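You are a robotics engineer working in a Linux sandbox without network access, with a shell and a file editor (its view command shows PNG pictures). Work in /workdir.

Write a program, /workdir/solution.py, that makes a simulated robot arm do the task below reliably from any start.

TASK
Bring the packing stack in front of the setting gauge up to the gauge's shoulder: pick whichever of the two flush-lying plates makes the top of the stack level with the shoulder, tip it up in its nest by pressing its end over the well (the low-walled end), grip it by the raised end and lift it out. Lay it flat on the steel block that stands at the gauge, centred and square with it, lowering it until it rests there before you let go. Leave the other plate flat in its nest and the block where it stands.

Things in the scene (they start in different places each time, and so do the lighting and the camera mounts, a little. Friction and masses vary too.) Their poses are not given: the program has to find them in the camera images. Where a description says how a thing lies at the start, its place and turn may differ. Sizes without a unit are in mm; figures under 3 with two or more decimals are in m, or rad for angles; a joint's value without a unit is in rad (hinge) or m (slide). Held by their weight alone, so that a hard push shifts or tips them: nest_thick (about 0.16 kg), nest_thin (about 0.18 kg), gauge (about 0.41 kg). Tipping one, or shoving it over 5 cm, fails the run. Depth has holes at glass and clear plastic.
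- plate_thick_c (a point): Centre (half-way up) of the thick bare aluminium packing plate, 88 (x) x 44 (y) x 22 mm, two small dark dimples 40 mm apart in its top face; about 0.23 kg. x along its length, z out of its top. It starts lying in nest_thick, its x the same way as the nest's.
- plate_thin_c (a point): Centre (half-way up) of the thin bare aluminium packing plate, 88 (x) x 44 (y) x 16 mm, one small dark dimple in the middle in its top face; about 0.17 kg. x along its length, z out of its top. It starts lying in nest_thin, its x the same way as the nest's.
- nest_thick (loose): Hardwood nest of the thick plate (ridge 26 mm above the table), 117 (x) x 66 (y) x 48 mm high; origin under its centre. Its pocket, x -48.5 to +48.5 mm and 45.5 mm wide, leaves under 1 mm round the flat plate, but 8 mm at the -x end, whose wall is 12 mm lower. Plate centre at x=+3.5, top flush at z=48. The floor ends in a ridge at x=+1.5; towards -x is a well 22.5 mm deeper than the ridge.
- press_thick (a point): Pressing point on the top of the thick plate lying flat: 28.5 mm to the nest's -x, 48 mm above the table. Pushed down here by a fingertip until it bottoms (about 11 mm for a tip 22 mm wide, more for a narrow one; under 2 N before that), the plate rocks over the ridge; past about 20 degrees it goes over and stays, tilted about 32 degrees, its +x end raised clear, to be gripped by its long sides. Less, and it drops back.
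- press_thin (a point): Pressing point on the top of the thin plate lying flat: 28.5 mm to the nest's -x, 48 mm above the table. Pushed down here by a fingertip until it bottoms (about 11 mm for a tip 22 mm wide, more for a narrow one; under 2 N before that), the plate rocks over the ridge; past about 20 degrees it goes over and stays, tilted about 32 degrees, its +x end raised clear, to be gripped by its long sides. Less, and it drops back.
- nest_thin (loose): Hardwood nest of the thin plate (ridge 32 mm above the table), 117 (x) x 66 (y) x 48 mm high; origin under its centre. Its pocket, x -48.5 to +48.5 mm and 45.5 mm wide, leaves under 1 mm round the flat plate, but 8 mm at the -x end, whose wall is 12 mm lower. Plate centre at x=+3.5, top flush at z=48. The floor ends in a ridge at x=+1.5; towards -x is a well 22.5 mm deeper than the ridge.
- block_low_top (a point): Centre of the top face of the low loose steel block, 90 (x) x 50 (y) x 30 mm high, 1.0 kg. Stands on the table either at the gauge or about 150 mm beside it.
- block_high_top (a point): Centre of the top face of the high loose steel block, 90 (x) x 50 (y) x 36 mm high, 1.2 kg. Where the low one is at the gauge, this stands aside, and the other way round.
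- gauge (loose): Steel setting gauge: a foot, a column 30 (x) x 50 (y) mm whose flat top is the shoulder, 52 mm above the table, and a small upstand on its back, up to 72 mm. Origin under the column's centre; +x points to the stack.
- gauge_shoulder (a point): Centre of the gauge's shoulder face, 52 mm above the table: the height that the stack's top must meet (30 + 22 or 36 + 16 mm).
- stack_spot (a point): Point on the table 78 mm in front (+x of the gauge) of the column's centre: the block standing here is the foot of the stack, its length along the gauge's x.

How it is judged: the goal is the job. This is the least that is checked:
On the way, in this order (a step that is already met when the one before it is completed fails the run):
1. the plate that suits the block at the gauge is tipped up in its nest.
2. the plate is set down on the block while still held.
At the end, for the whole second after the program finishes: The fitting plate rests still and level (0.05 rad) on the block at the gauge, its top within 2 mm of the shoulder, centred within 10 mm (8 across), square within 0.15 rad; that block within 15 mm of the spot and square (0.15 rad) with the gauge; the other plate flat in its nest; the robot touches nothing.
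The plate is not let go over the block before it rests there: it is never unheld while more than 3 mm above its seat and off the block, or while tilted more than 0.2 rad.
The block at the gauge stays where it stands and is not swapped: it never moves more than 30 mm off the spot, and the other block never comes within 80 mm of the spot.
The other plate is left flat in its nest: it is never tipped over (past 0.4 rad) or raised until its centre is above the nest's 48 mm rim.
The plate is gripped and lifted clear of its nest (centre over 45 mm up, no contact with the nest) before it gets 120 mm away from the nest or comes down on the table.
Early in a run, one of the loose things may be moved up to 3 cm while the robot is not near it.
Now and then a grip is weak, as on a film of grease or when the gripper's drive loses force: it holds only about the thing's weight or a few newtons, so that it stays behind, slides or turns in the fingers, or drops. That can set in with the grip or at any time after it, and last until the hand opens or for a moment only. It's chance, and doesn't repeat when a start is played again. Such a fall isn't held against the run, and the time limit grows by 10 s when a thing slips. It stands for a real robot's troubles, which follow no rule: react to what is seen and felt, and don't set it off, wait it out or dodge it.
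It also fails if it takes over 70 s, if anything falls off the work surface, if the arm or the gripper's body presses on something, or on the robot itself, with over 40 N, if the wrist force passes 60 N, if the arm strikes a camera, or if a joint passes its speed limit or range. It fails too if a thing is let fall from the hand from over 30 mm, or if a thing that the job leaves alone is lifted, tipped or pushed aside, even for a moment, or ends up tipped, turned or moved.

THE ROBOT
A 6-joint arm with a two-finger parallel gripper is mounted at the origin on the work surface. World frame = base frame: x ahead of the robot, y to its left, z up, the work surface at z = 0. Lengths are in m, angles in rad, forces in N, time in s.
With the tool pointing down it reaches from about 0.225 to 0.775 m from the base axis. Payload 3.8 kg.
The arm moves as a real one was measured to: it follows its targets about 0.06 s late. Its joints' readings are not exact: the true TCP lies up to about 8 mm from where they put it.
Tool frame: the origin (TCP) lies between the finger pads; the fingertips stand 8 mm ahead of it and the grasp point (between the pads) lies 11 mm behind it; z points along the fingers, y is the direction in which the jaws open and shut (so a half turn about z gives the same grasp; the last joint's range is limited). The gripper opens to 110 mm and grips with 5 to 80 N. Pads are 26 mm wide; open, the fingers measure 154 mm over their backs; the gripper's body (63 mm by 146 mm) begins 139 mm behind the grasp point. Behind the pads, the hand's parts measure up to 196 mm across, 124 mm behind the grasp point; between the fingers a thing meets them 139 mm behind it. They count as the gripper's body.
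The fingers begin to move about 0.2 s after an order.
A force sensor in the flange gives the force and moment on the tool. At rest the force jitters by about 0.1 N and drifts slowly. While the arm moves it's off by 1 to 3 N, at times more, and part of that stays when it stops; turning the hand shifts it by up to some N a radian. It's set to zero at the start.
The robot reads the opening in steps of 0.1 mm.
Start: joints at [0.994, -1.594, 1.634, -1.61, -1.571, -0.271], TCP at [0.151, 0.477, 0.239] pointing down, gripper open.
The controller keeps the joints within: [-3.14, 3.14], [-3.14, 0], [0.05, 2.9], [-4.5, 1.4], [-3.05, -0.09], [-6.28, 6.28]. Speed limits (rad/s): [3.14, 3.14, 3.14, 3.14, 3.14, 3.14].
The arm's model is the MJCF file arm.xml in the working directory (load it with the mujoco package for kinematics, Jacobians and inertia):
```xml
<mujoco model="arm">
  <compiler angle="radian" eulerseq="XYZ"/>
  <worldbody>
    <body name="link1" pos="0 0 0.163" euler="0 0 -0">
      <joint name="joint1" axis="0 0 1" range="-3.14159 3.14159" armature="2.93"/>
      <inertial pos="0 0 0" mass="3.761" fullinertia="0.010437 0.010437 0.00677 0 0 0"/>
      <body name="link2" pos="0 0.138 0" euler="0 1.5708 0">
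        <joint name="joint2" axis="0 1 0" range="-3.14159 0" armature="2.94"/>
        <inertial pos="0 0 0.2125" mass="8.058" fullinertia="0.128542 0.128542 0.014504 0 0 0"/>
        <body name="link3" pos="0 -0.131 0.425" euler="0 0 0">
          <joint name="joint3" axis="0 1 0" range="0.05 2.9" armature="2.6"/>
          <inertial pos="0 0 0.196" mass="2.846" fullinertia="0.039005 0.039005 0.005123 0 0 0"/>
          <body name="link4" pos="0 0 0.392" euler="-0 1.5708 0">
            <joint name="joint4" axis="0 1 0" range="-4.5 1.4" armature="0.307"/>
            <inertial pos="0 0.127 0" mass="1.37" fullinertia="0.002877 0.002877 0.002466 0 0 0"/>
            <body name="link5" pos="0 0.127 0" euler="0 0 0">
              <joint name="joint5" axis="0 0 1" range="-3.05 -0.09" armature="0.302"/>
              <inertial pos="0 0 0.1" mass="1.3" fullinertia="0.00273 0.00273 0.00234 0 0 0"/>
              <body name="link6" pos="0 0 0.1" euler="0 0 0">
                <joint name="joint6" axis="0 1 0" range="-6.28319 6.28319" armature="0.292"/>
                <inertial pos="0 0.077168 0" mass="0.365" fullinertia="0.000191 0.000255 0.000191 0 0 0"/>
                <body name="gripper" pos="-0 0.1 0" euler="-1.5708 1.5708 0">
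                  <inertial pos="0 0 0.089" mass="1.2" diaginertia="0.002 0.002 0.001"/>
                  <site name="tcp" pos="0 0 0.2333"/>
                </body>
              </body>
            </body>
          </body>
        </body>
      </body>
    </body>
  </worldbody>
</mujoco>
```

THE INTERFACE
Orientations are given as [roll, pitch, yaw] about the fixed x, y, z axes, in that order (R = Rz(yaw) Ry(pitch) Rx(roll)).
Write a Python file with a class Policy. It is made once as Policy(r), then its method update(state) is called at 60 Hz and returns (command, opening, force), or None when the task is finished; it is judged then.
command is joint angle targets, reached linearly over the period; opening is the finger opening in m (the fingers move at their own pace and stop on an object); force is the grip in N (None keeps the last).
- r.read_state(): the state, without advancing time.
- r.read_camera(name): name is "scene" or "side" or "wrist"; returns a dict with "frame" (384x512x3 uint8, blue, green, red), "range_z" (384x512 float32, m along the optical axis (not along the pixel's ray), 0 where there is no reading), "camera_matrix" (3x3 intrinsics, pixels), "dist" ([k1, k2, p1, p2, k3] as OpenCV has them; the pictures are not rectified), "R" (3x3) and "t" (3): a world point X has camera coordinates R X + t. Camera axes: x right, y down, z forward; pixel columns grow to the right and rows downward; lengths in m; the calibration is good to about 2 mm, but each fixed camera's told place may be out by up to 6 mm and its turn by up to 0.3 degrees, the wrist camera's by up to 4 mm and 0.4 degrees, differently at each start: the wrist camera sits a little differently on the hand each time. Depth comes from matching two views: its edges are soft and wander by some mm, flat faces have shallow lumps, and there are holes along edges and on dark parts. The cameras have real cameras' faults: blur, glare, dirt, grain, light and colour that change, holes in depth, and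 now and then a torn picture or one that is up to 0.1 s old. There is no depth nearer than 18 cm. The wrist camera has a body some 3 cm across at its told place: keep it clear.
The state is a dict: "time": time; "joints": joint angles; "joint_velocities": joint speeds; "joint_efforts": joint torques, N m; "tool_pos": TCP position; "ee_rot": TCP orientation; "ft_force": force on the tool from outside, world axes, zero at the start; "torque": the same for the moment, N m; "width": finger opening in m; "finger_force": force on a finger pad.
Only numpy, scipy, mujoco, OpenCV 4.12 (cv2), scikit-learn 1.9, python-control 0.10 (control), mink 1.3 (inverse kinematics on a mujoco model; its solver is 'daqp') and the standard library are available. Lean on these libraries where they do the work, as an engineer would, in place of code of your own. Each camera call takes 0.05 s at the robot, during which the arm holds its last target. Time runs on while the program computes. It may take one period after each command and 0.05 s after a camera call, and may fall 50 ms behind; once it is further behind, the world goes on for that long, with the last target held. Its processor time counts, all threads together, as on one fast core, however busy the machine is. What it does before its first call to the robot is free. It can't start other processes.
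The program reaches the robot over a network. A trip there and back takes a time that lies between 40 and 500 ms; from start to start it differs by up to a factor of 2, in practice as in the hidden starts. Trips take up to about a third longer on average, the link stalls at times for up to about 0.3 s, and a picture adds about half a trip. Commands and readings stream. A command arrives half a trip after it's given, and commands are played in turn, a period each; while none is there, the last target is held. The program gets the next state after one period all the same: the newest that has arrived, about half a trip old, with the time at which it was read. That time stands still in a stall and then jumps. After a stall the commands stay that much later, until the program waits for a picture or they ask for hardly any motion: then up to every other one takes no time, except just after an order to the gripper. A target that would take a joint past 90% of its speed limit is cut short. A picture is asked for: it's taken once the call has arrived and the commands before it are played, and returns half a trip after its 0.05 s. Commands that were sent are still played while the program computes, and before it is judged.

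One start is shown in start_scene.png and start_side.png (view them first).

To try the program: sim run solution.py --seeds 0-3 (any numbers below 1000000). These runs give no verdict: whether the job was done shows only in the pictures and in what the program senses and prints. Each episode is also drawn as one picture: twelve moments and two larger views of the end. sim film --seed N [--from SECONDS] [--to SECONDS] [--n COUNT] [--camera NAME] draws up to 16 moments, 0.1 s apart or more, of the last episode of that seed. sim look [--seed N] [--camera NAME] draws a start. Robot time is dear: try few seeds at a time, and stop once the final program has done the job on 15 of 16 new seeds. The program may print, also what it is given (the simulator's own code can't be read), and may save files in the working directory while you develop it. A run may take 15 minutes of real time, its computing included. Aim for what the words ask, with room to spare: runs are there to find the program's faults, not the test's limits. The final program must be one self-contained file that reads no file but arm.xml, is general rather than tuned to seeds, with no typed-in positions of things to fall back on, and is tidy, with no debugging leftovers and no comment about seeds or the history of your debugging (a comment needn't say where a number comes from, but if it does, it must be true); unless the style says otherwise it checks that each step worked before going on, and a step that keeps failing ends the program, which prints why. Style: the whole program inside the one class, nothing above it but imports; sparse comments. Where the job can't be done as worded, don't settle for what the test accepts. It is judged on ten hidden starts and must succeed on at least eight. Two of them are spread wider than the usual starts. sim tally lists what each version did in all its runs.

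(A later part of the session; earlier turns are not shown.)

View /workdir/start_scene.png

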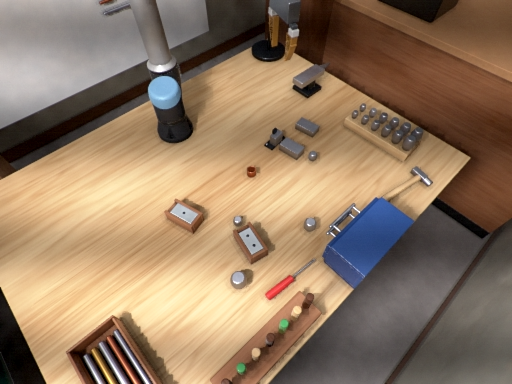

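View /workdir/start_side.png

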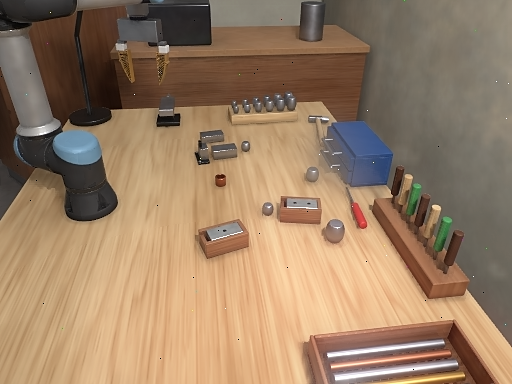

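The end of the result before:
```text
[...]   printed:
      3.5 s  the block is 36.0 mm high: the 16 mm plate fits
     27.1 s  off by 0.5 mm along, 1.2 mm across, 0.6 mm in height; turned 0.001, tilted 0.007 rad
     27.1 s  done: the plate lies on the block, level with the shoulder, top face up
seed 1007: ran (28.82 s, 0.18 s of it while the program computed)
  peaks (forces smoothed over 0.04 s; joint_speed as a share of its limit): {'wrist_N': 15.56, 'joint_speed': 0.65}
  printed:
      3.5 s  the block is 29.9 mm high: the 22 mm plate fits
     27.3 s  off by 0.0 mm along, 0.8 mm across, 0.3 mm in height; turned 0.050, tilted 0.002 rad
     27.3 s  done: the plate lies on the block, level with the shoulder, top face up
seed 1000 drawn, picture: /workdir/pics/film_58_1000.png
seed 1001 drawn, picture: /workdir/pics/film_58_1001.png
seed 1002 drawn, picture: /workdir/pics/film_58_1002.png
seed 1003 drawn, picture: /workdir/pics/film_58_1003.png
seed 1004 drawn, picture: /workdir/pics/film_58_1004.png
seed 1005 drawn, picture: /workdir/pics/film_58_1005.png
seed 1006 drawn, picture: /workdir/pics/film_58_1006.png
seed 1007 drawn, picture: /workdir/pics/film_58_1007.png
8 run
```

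```bash
cd /workdir; sim run solution.py --seeds 1008-1015; python - <<'E'
import cv2,glob,numpy as np
for n,rng in (('m.png',range(1000,1008)),('m2.png',range(1008,1016))):
  ims=[]
  for s in rng:
    im=cv2.imread(sorted(glob.glob(f'pics/film_*_{s}.png'))[-1])[675:]; im=cv2.resize(im,None,fx=.8,fy=.8); cv2.putText(im,str(s),(400,25),0,.8,(0,255,0),2); ims.append(im)
  cv2.imwrite(n,np.vstack([np.hstack(ims[i:i+2]) for i in range(0,8,2)]))
E
```

View /workdir/m.png

View /workdir/m2.png

```text
seed 1008: ran (28.57 s, 0.2 s of it while the program computed)
  peaks (forces smoothed over 0.04 s; joint_speed as a share of its limit): {'wrist_N': 12.43, 'joint_speed': 0.66}
  printed:
      4.0 s  the block is 30.1 mm high: the 22 mm plate fits
     26.9 s  off by 0.7 mm along, 1.9 mm across, 0.3 mm in height; turned 0.001, tilted 0.007 rad
     26.9 s  done: the plate lies on the block, level with the shoulder, top face up
seed 1009: ran (26.74 s, 0.14 s of it while the program computed)
  peaks (forces smoothed over 0.04 s; joint_speed as a share of its limit): {'wrist_N': 17.22, 'joint_speed': 0.71}
  printed:
      3.7 s  the block is 36.1 mm high: the 16 mm plate fits
     25.2 s  off by 1.7 mm along, 1.2 mm across, 0.4 mm in height; turned 0.014, tilted 0.004 rad
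     25.2 s  done: the plate lies on the block, level with the shoulder, top face up
seed 1010: ran (28.87 s, 0.21 s of it while the program computed)
  peaks (forces smoothed over 0.04 s; joint_speed as a share of its limit): {'wrist_N': 14.89, 'joint_speed': 0.65}
  printed:
      3.5 s  the block is 30.0 mm high: the 22 mm plate fits
     27.3 s  off by 0.2 mm along, 0.8 mm across, 0.0 mm in height; turned 0.006, tilted 0.004 rad
     27.3 s  done: the plate lies on the block, level with the shoulder, top face up
seed 1011: ran (34.21 s, 0.17 s of it while the program computed)
  peaks (forces smoothed over 0.04 s; joint_speed as a share of its limit): {'wrist_N': 12.64, 'joint_speed': 0.66}
  printed:
      4.0 s  the block is 35.8 mm high: the 16 mm plate fits
     32.6 s  off by 0.3 mm along, 0.4 mm across, 0.0 mm in height; turned 0.000, tilted 0.010 rad
     32.6 s  done: the plate lies on the block, level with the shoulder, top face up
seed 1012: ran (32.55 s, 0.06 s of it while the program computed)
  peaks (forces smoothed over 0.04 s; joint_speed as a share of its limit): {'wrist_N': 12.49, 'joint_speed': 0.65}
  printed:
      4.0 s  the block is 36.0 mm high: the 16 mm plate fits
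     30.9 s  off by 0.5 mm along, 1.8 mm across, 0.4 mm in height; turned 0.003, tilted 0.005 rad
     30.9 s  done: the plate lies on the block, level with the shoulder, top face up
seed 1013: ran (30.95 s, 0.23 s of it while the program computed)
  peaks (forces smoothed over 0.04 s; joint_speed as a share of its limit): {'wrist_N': 19.59, 'joint_speed': 0.66}
  printed:
      3.6 s  the block is 30.0 mm high: the 22 mm plate fits
     29.4 s  off by 0.2 mm along, 0.9 mm across, 0.1 mm in height; turned 0.004, tilted 0.003 rad
     29.4 s  done: the plate lies on the block, level with the shoulder, top face up
seed 1014: ran (28.7 s, 0.17 s of it while the program computed)
  peaks (forces smoothed over 0.04 s; joint_speed as a share of its limit): {'wrist_N': 20.8, 'joint_speed': 0.66}
  printed:
      3.5 s  the block is 30.1 mm high: the 22 mm plate fits
     27.1 s  off by 0.9 mm along, 1.3 mm across, 0.6 mm in height; turned 0.006, tilted 0.011 rad
     27.1 s  done: the plate lies on the block, level with the shoulder, top face up
seed 1015: ran (32.32 s, 0.14 s of it while the program computed)
  peaks (forces smoothed over 0.04 s; joint_speed as a share of its limit): {'wrist_N': 20.29, 'joint_speed': 0.65}
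  printed:
      3.5 s  the block is 36.0 mm high: the 16 mm plate fits
     15.0 s  the grip does not hold: trying again
     30.8 s  off by 0.6 mm along, 0.8 mm across, 0.5 mm in height; turned 0.016, tilted 0.009 rad
     30.8 s  done: the plate lies on the block, level with the shoulder, top face up
seed 1008 drawn, picture: /workdir/pics/film_66_1008.png
seed 1009 drawn, picture: /workdir/pics/film_66_1009.png
seed 1010 drawn, picture: /workdir/pics/film_66_1010.png
seed 1011 drawn, picture: /workdir/pics/film_66_1011.png
seed 1012 drawn, picture: /workdir/pics/film_66_1012.png
seed 1013 drawn, picture: /workdir/pics/film_66_1013.png
seed 1014 drawn, picture: /workdir/pics/film_66_1014.png
seed 1015 drawn, picture: /workdir/pics/film_66_1015.png
8 run
```

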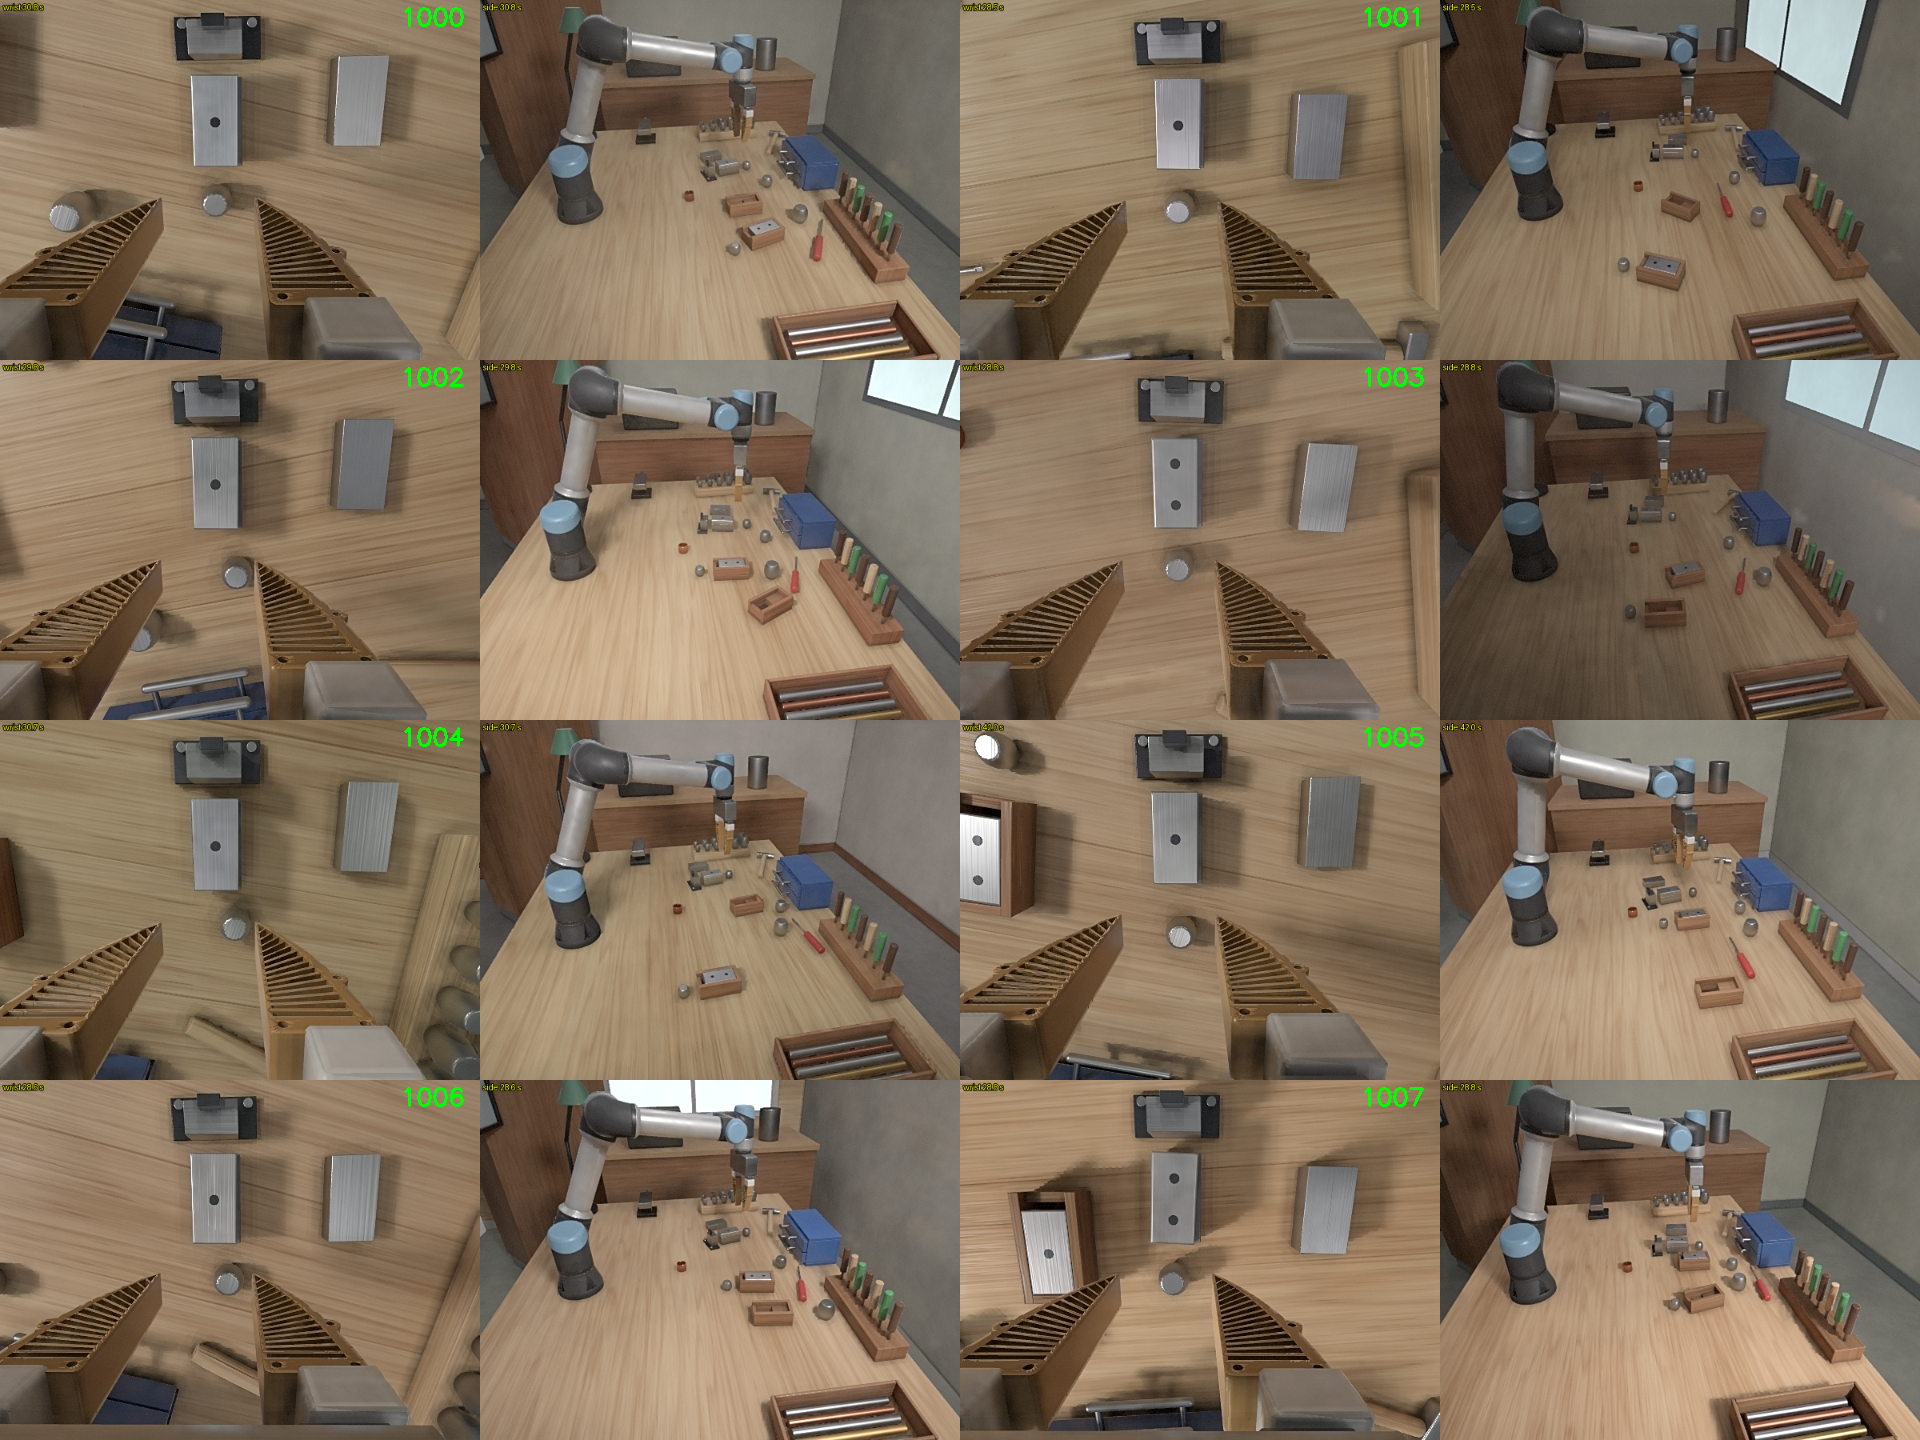

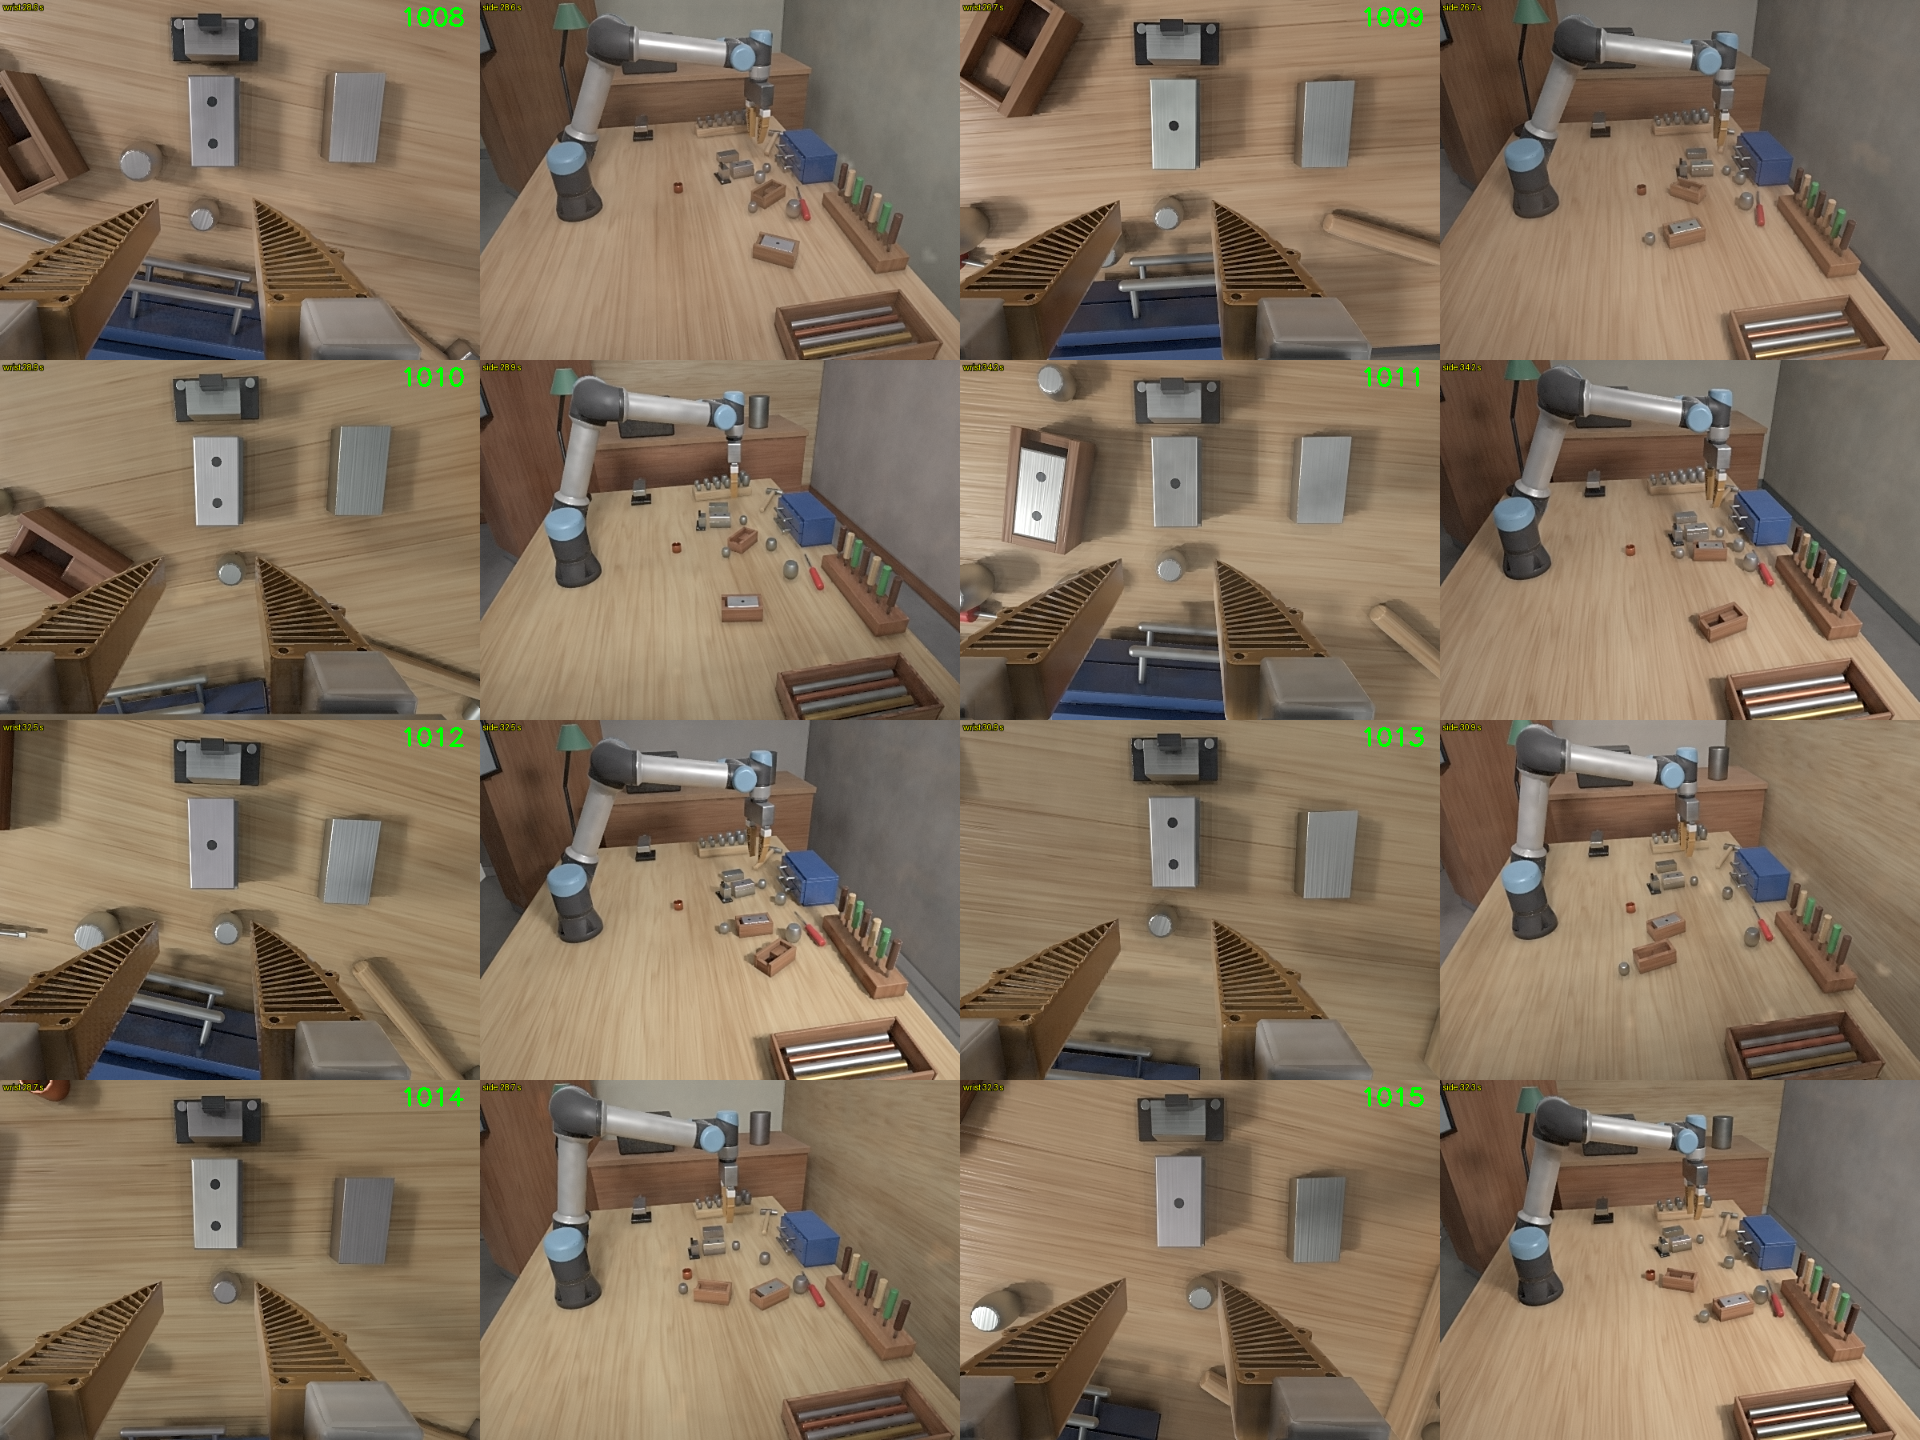

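```bash
cd /workdir; sim film --seed 1005 --from 17 --to 32 --n 16 --camera wrist; sim film --seed 1015 --from 13 --to 29 --n 16 --camera wrist; sim tally; mkdir -p dev; mv base.py c0.py c1*.py dev*.py ed.py inj.py lib.py mk.sh rp.py show.py side.py t[0-9]*.py tail.py m*.png data dev/ 2>/dev/null; rm -rf __pycache__; ls; grep -n "#" solution.py; grep -n "self.score\|seed\|open(" solution.py
```

View /workdir/pics/part_5_1005.png

View /workdir/pics/part_6_1015.png

```text
picture: /workdir/pics/part_5_1005.png
picture: /workdir/pics/part_6_1015.png
versions 1-12: 32 runs
version 13, dev_C.py: 1 runs, on seeds 16; peak wrist force 15 N, highest fall 0 mm, largest shift of a thing to be left alone 0 mm
version 14, dev_D.py: 1 runs, on seeds 13; peak wrist force 61 N, highest fall 8 mm, largest shift of a thing to be left alone 35 mm
version 15, dev_B.py: 1 runs, on seeds 15; peak wrist force 31 N, highest fall 0 mm, largest shift of a thing to be left alone 0 mm
version 16, dev_C.py: 1 runs, on seeds 16; peak wrist force 15 N, highest fall 0 mm, largest shift of a thing to be left alone 0 mm
version 17, dev_D.py: 2 runs, on seeds 17-18; peak wrist force 19 N, highest fall 28 mm, largest shift of a thing to be left alone 0 mm
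version 18, dev_B.py: 2 runs, on seeds 15-16; peak wrist force 25 N, highest fall 0 mm, largest shift of a thing to be left alone 0 mm
version 19, dev_A.py: 2 runs, on seeds 19-20; peak wrist force 20 N, highest fall 27 mm, largest shift of a thing to be left alone 0 mm
version 20, dev_A.py: 4 runs, on seeds 19,21-23; peak wrist force 41 N, highest fall 42 mm, largest shift of a thing to be left alone 0 mm
version 21, dev_F.py: 1 runs, on seeds 24; peak wrist force 18 N, highest fall 25 mm, largest shift of a thing to be left alone 0 mm
version 22, dev_S.py: 1 runs, on seeds 25; peak wrist force 23 N, highest fall 4 mm, largest shift of a thing to be left alone 0 mm
version 23, dev_A.py: 2 runs, on seeds 22-23; peak wrist force 19 N, highest fall 32 mm, largest shift of a thing to be left alone 0 mm
version 24, solution.py as it stands: 16 runs, on seeds 1000-1015; peak wrist force 21 N, highest fall 0 mm, largest shift of a thing to be left alone 0 mm
arm.xml
dev
pics
solution.py
start_scene.png
start_side.png
26:    # A finger's slotted side as the wrist camera shows it, in mm: (out from the pad, tool z).
30:    SLOT_BIAS = np.array([0.0, 0.75, 0.0])  # mm, tool frame
77:    # Geometry
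115:    # Motion
205:    # Vision
460:        # A steep face mirrors the table and so is known only by lying between the fingers.
493:    # The job
609:        # Pushed straight down, the tip sticks and jams the plate, so it follows an arc about the ridge.
689:        # The plate's slope is shared between the hand's lean when gripping and when setting down.
778:            # The plate waits beside the block, so that one picture shows them both.
```

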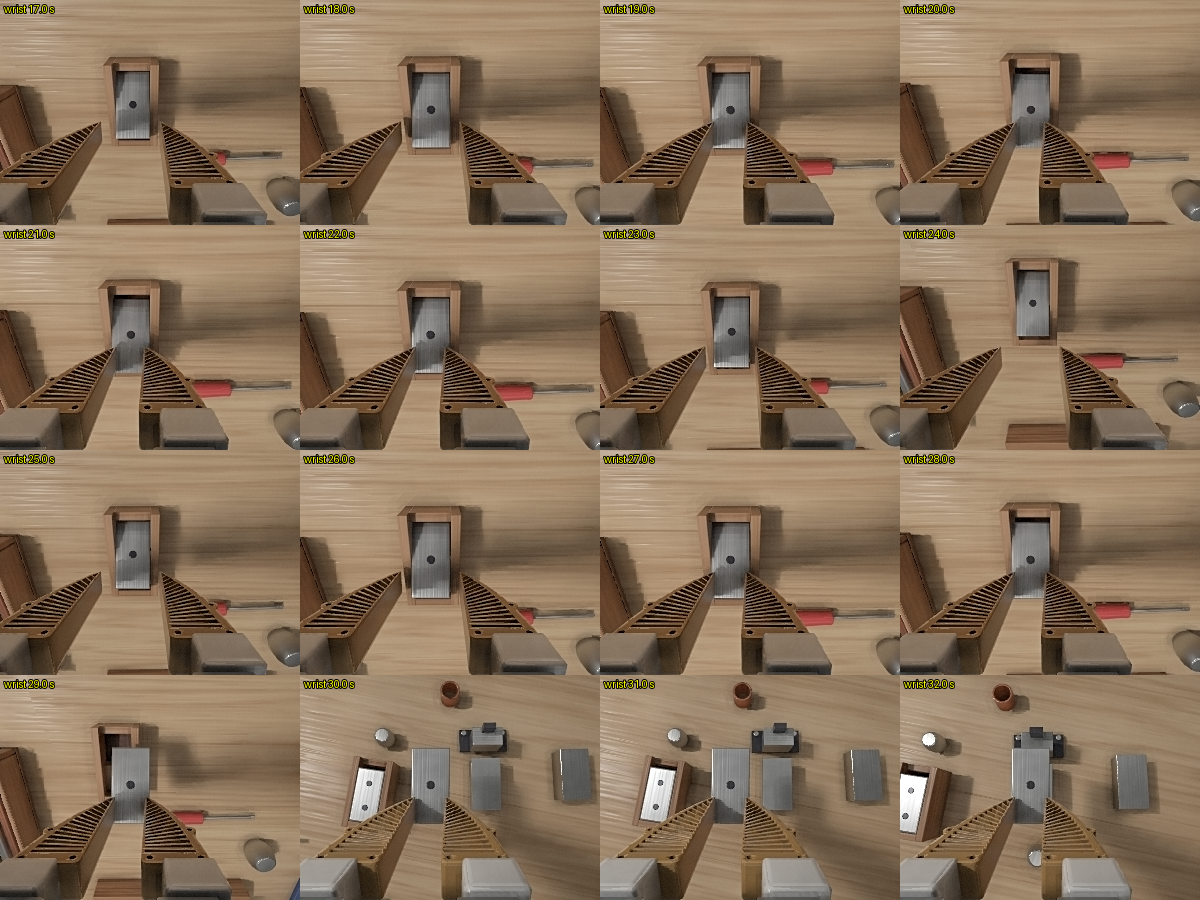

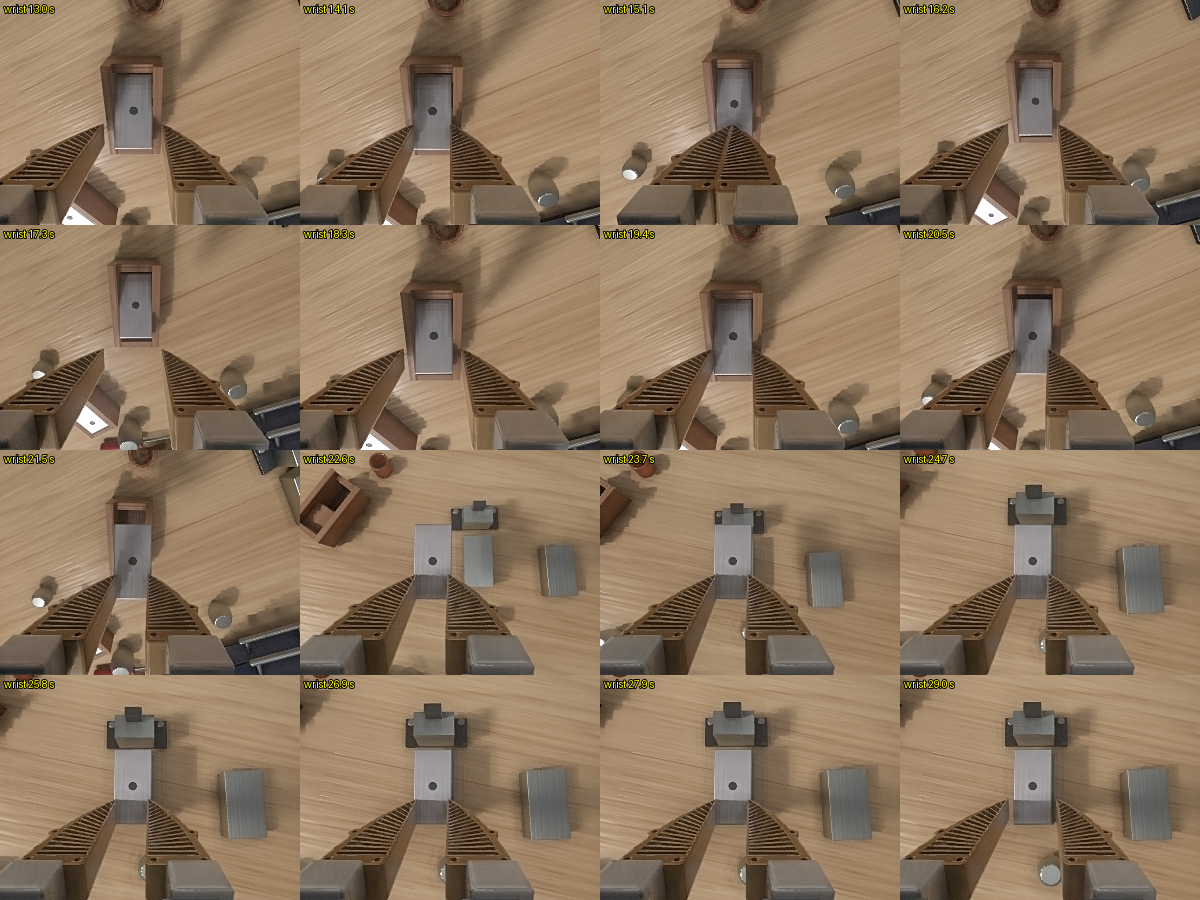

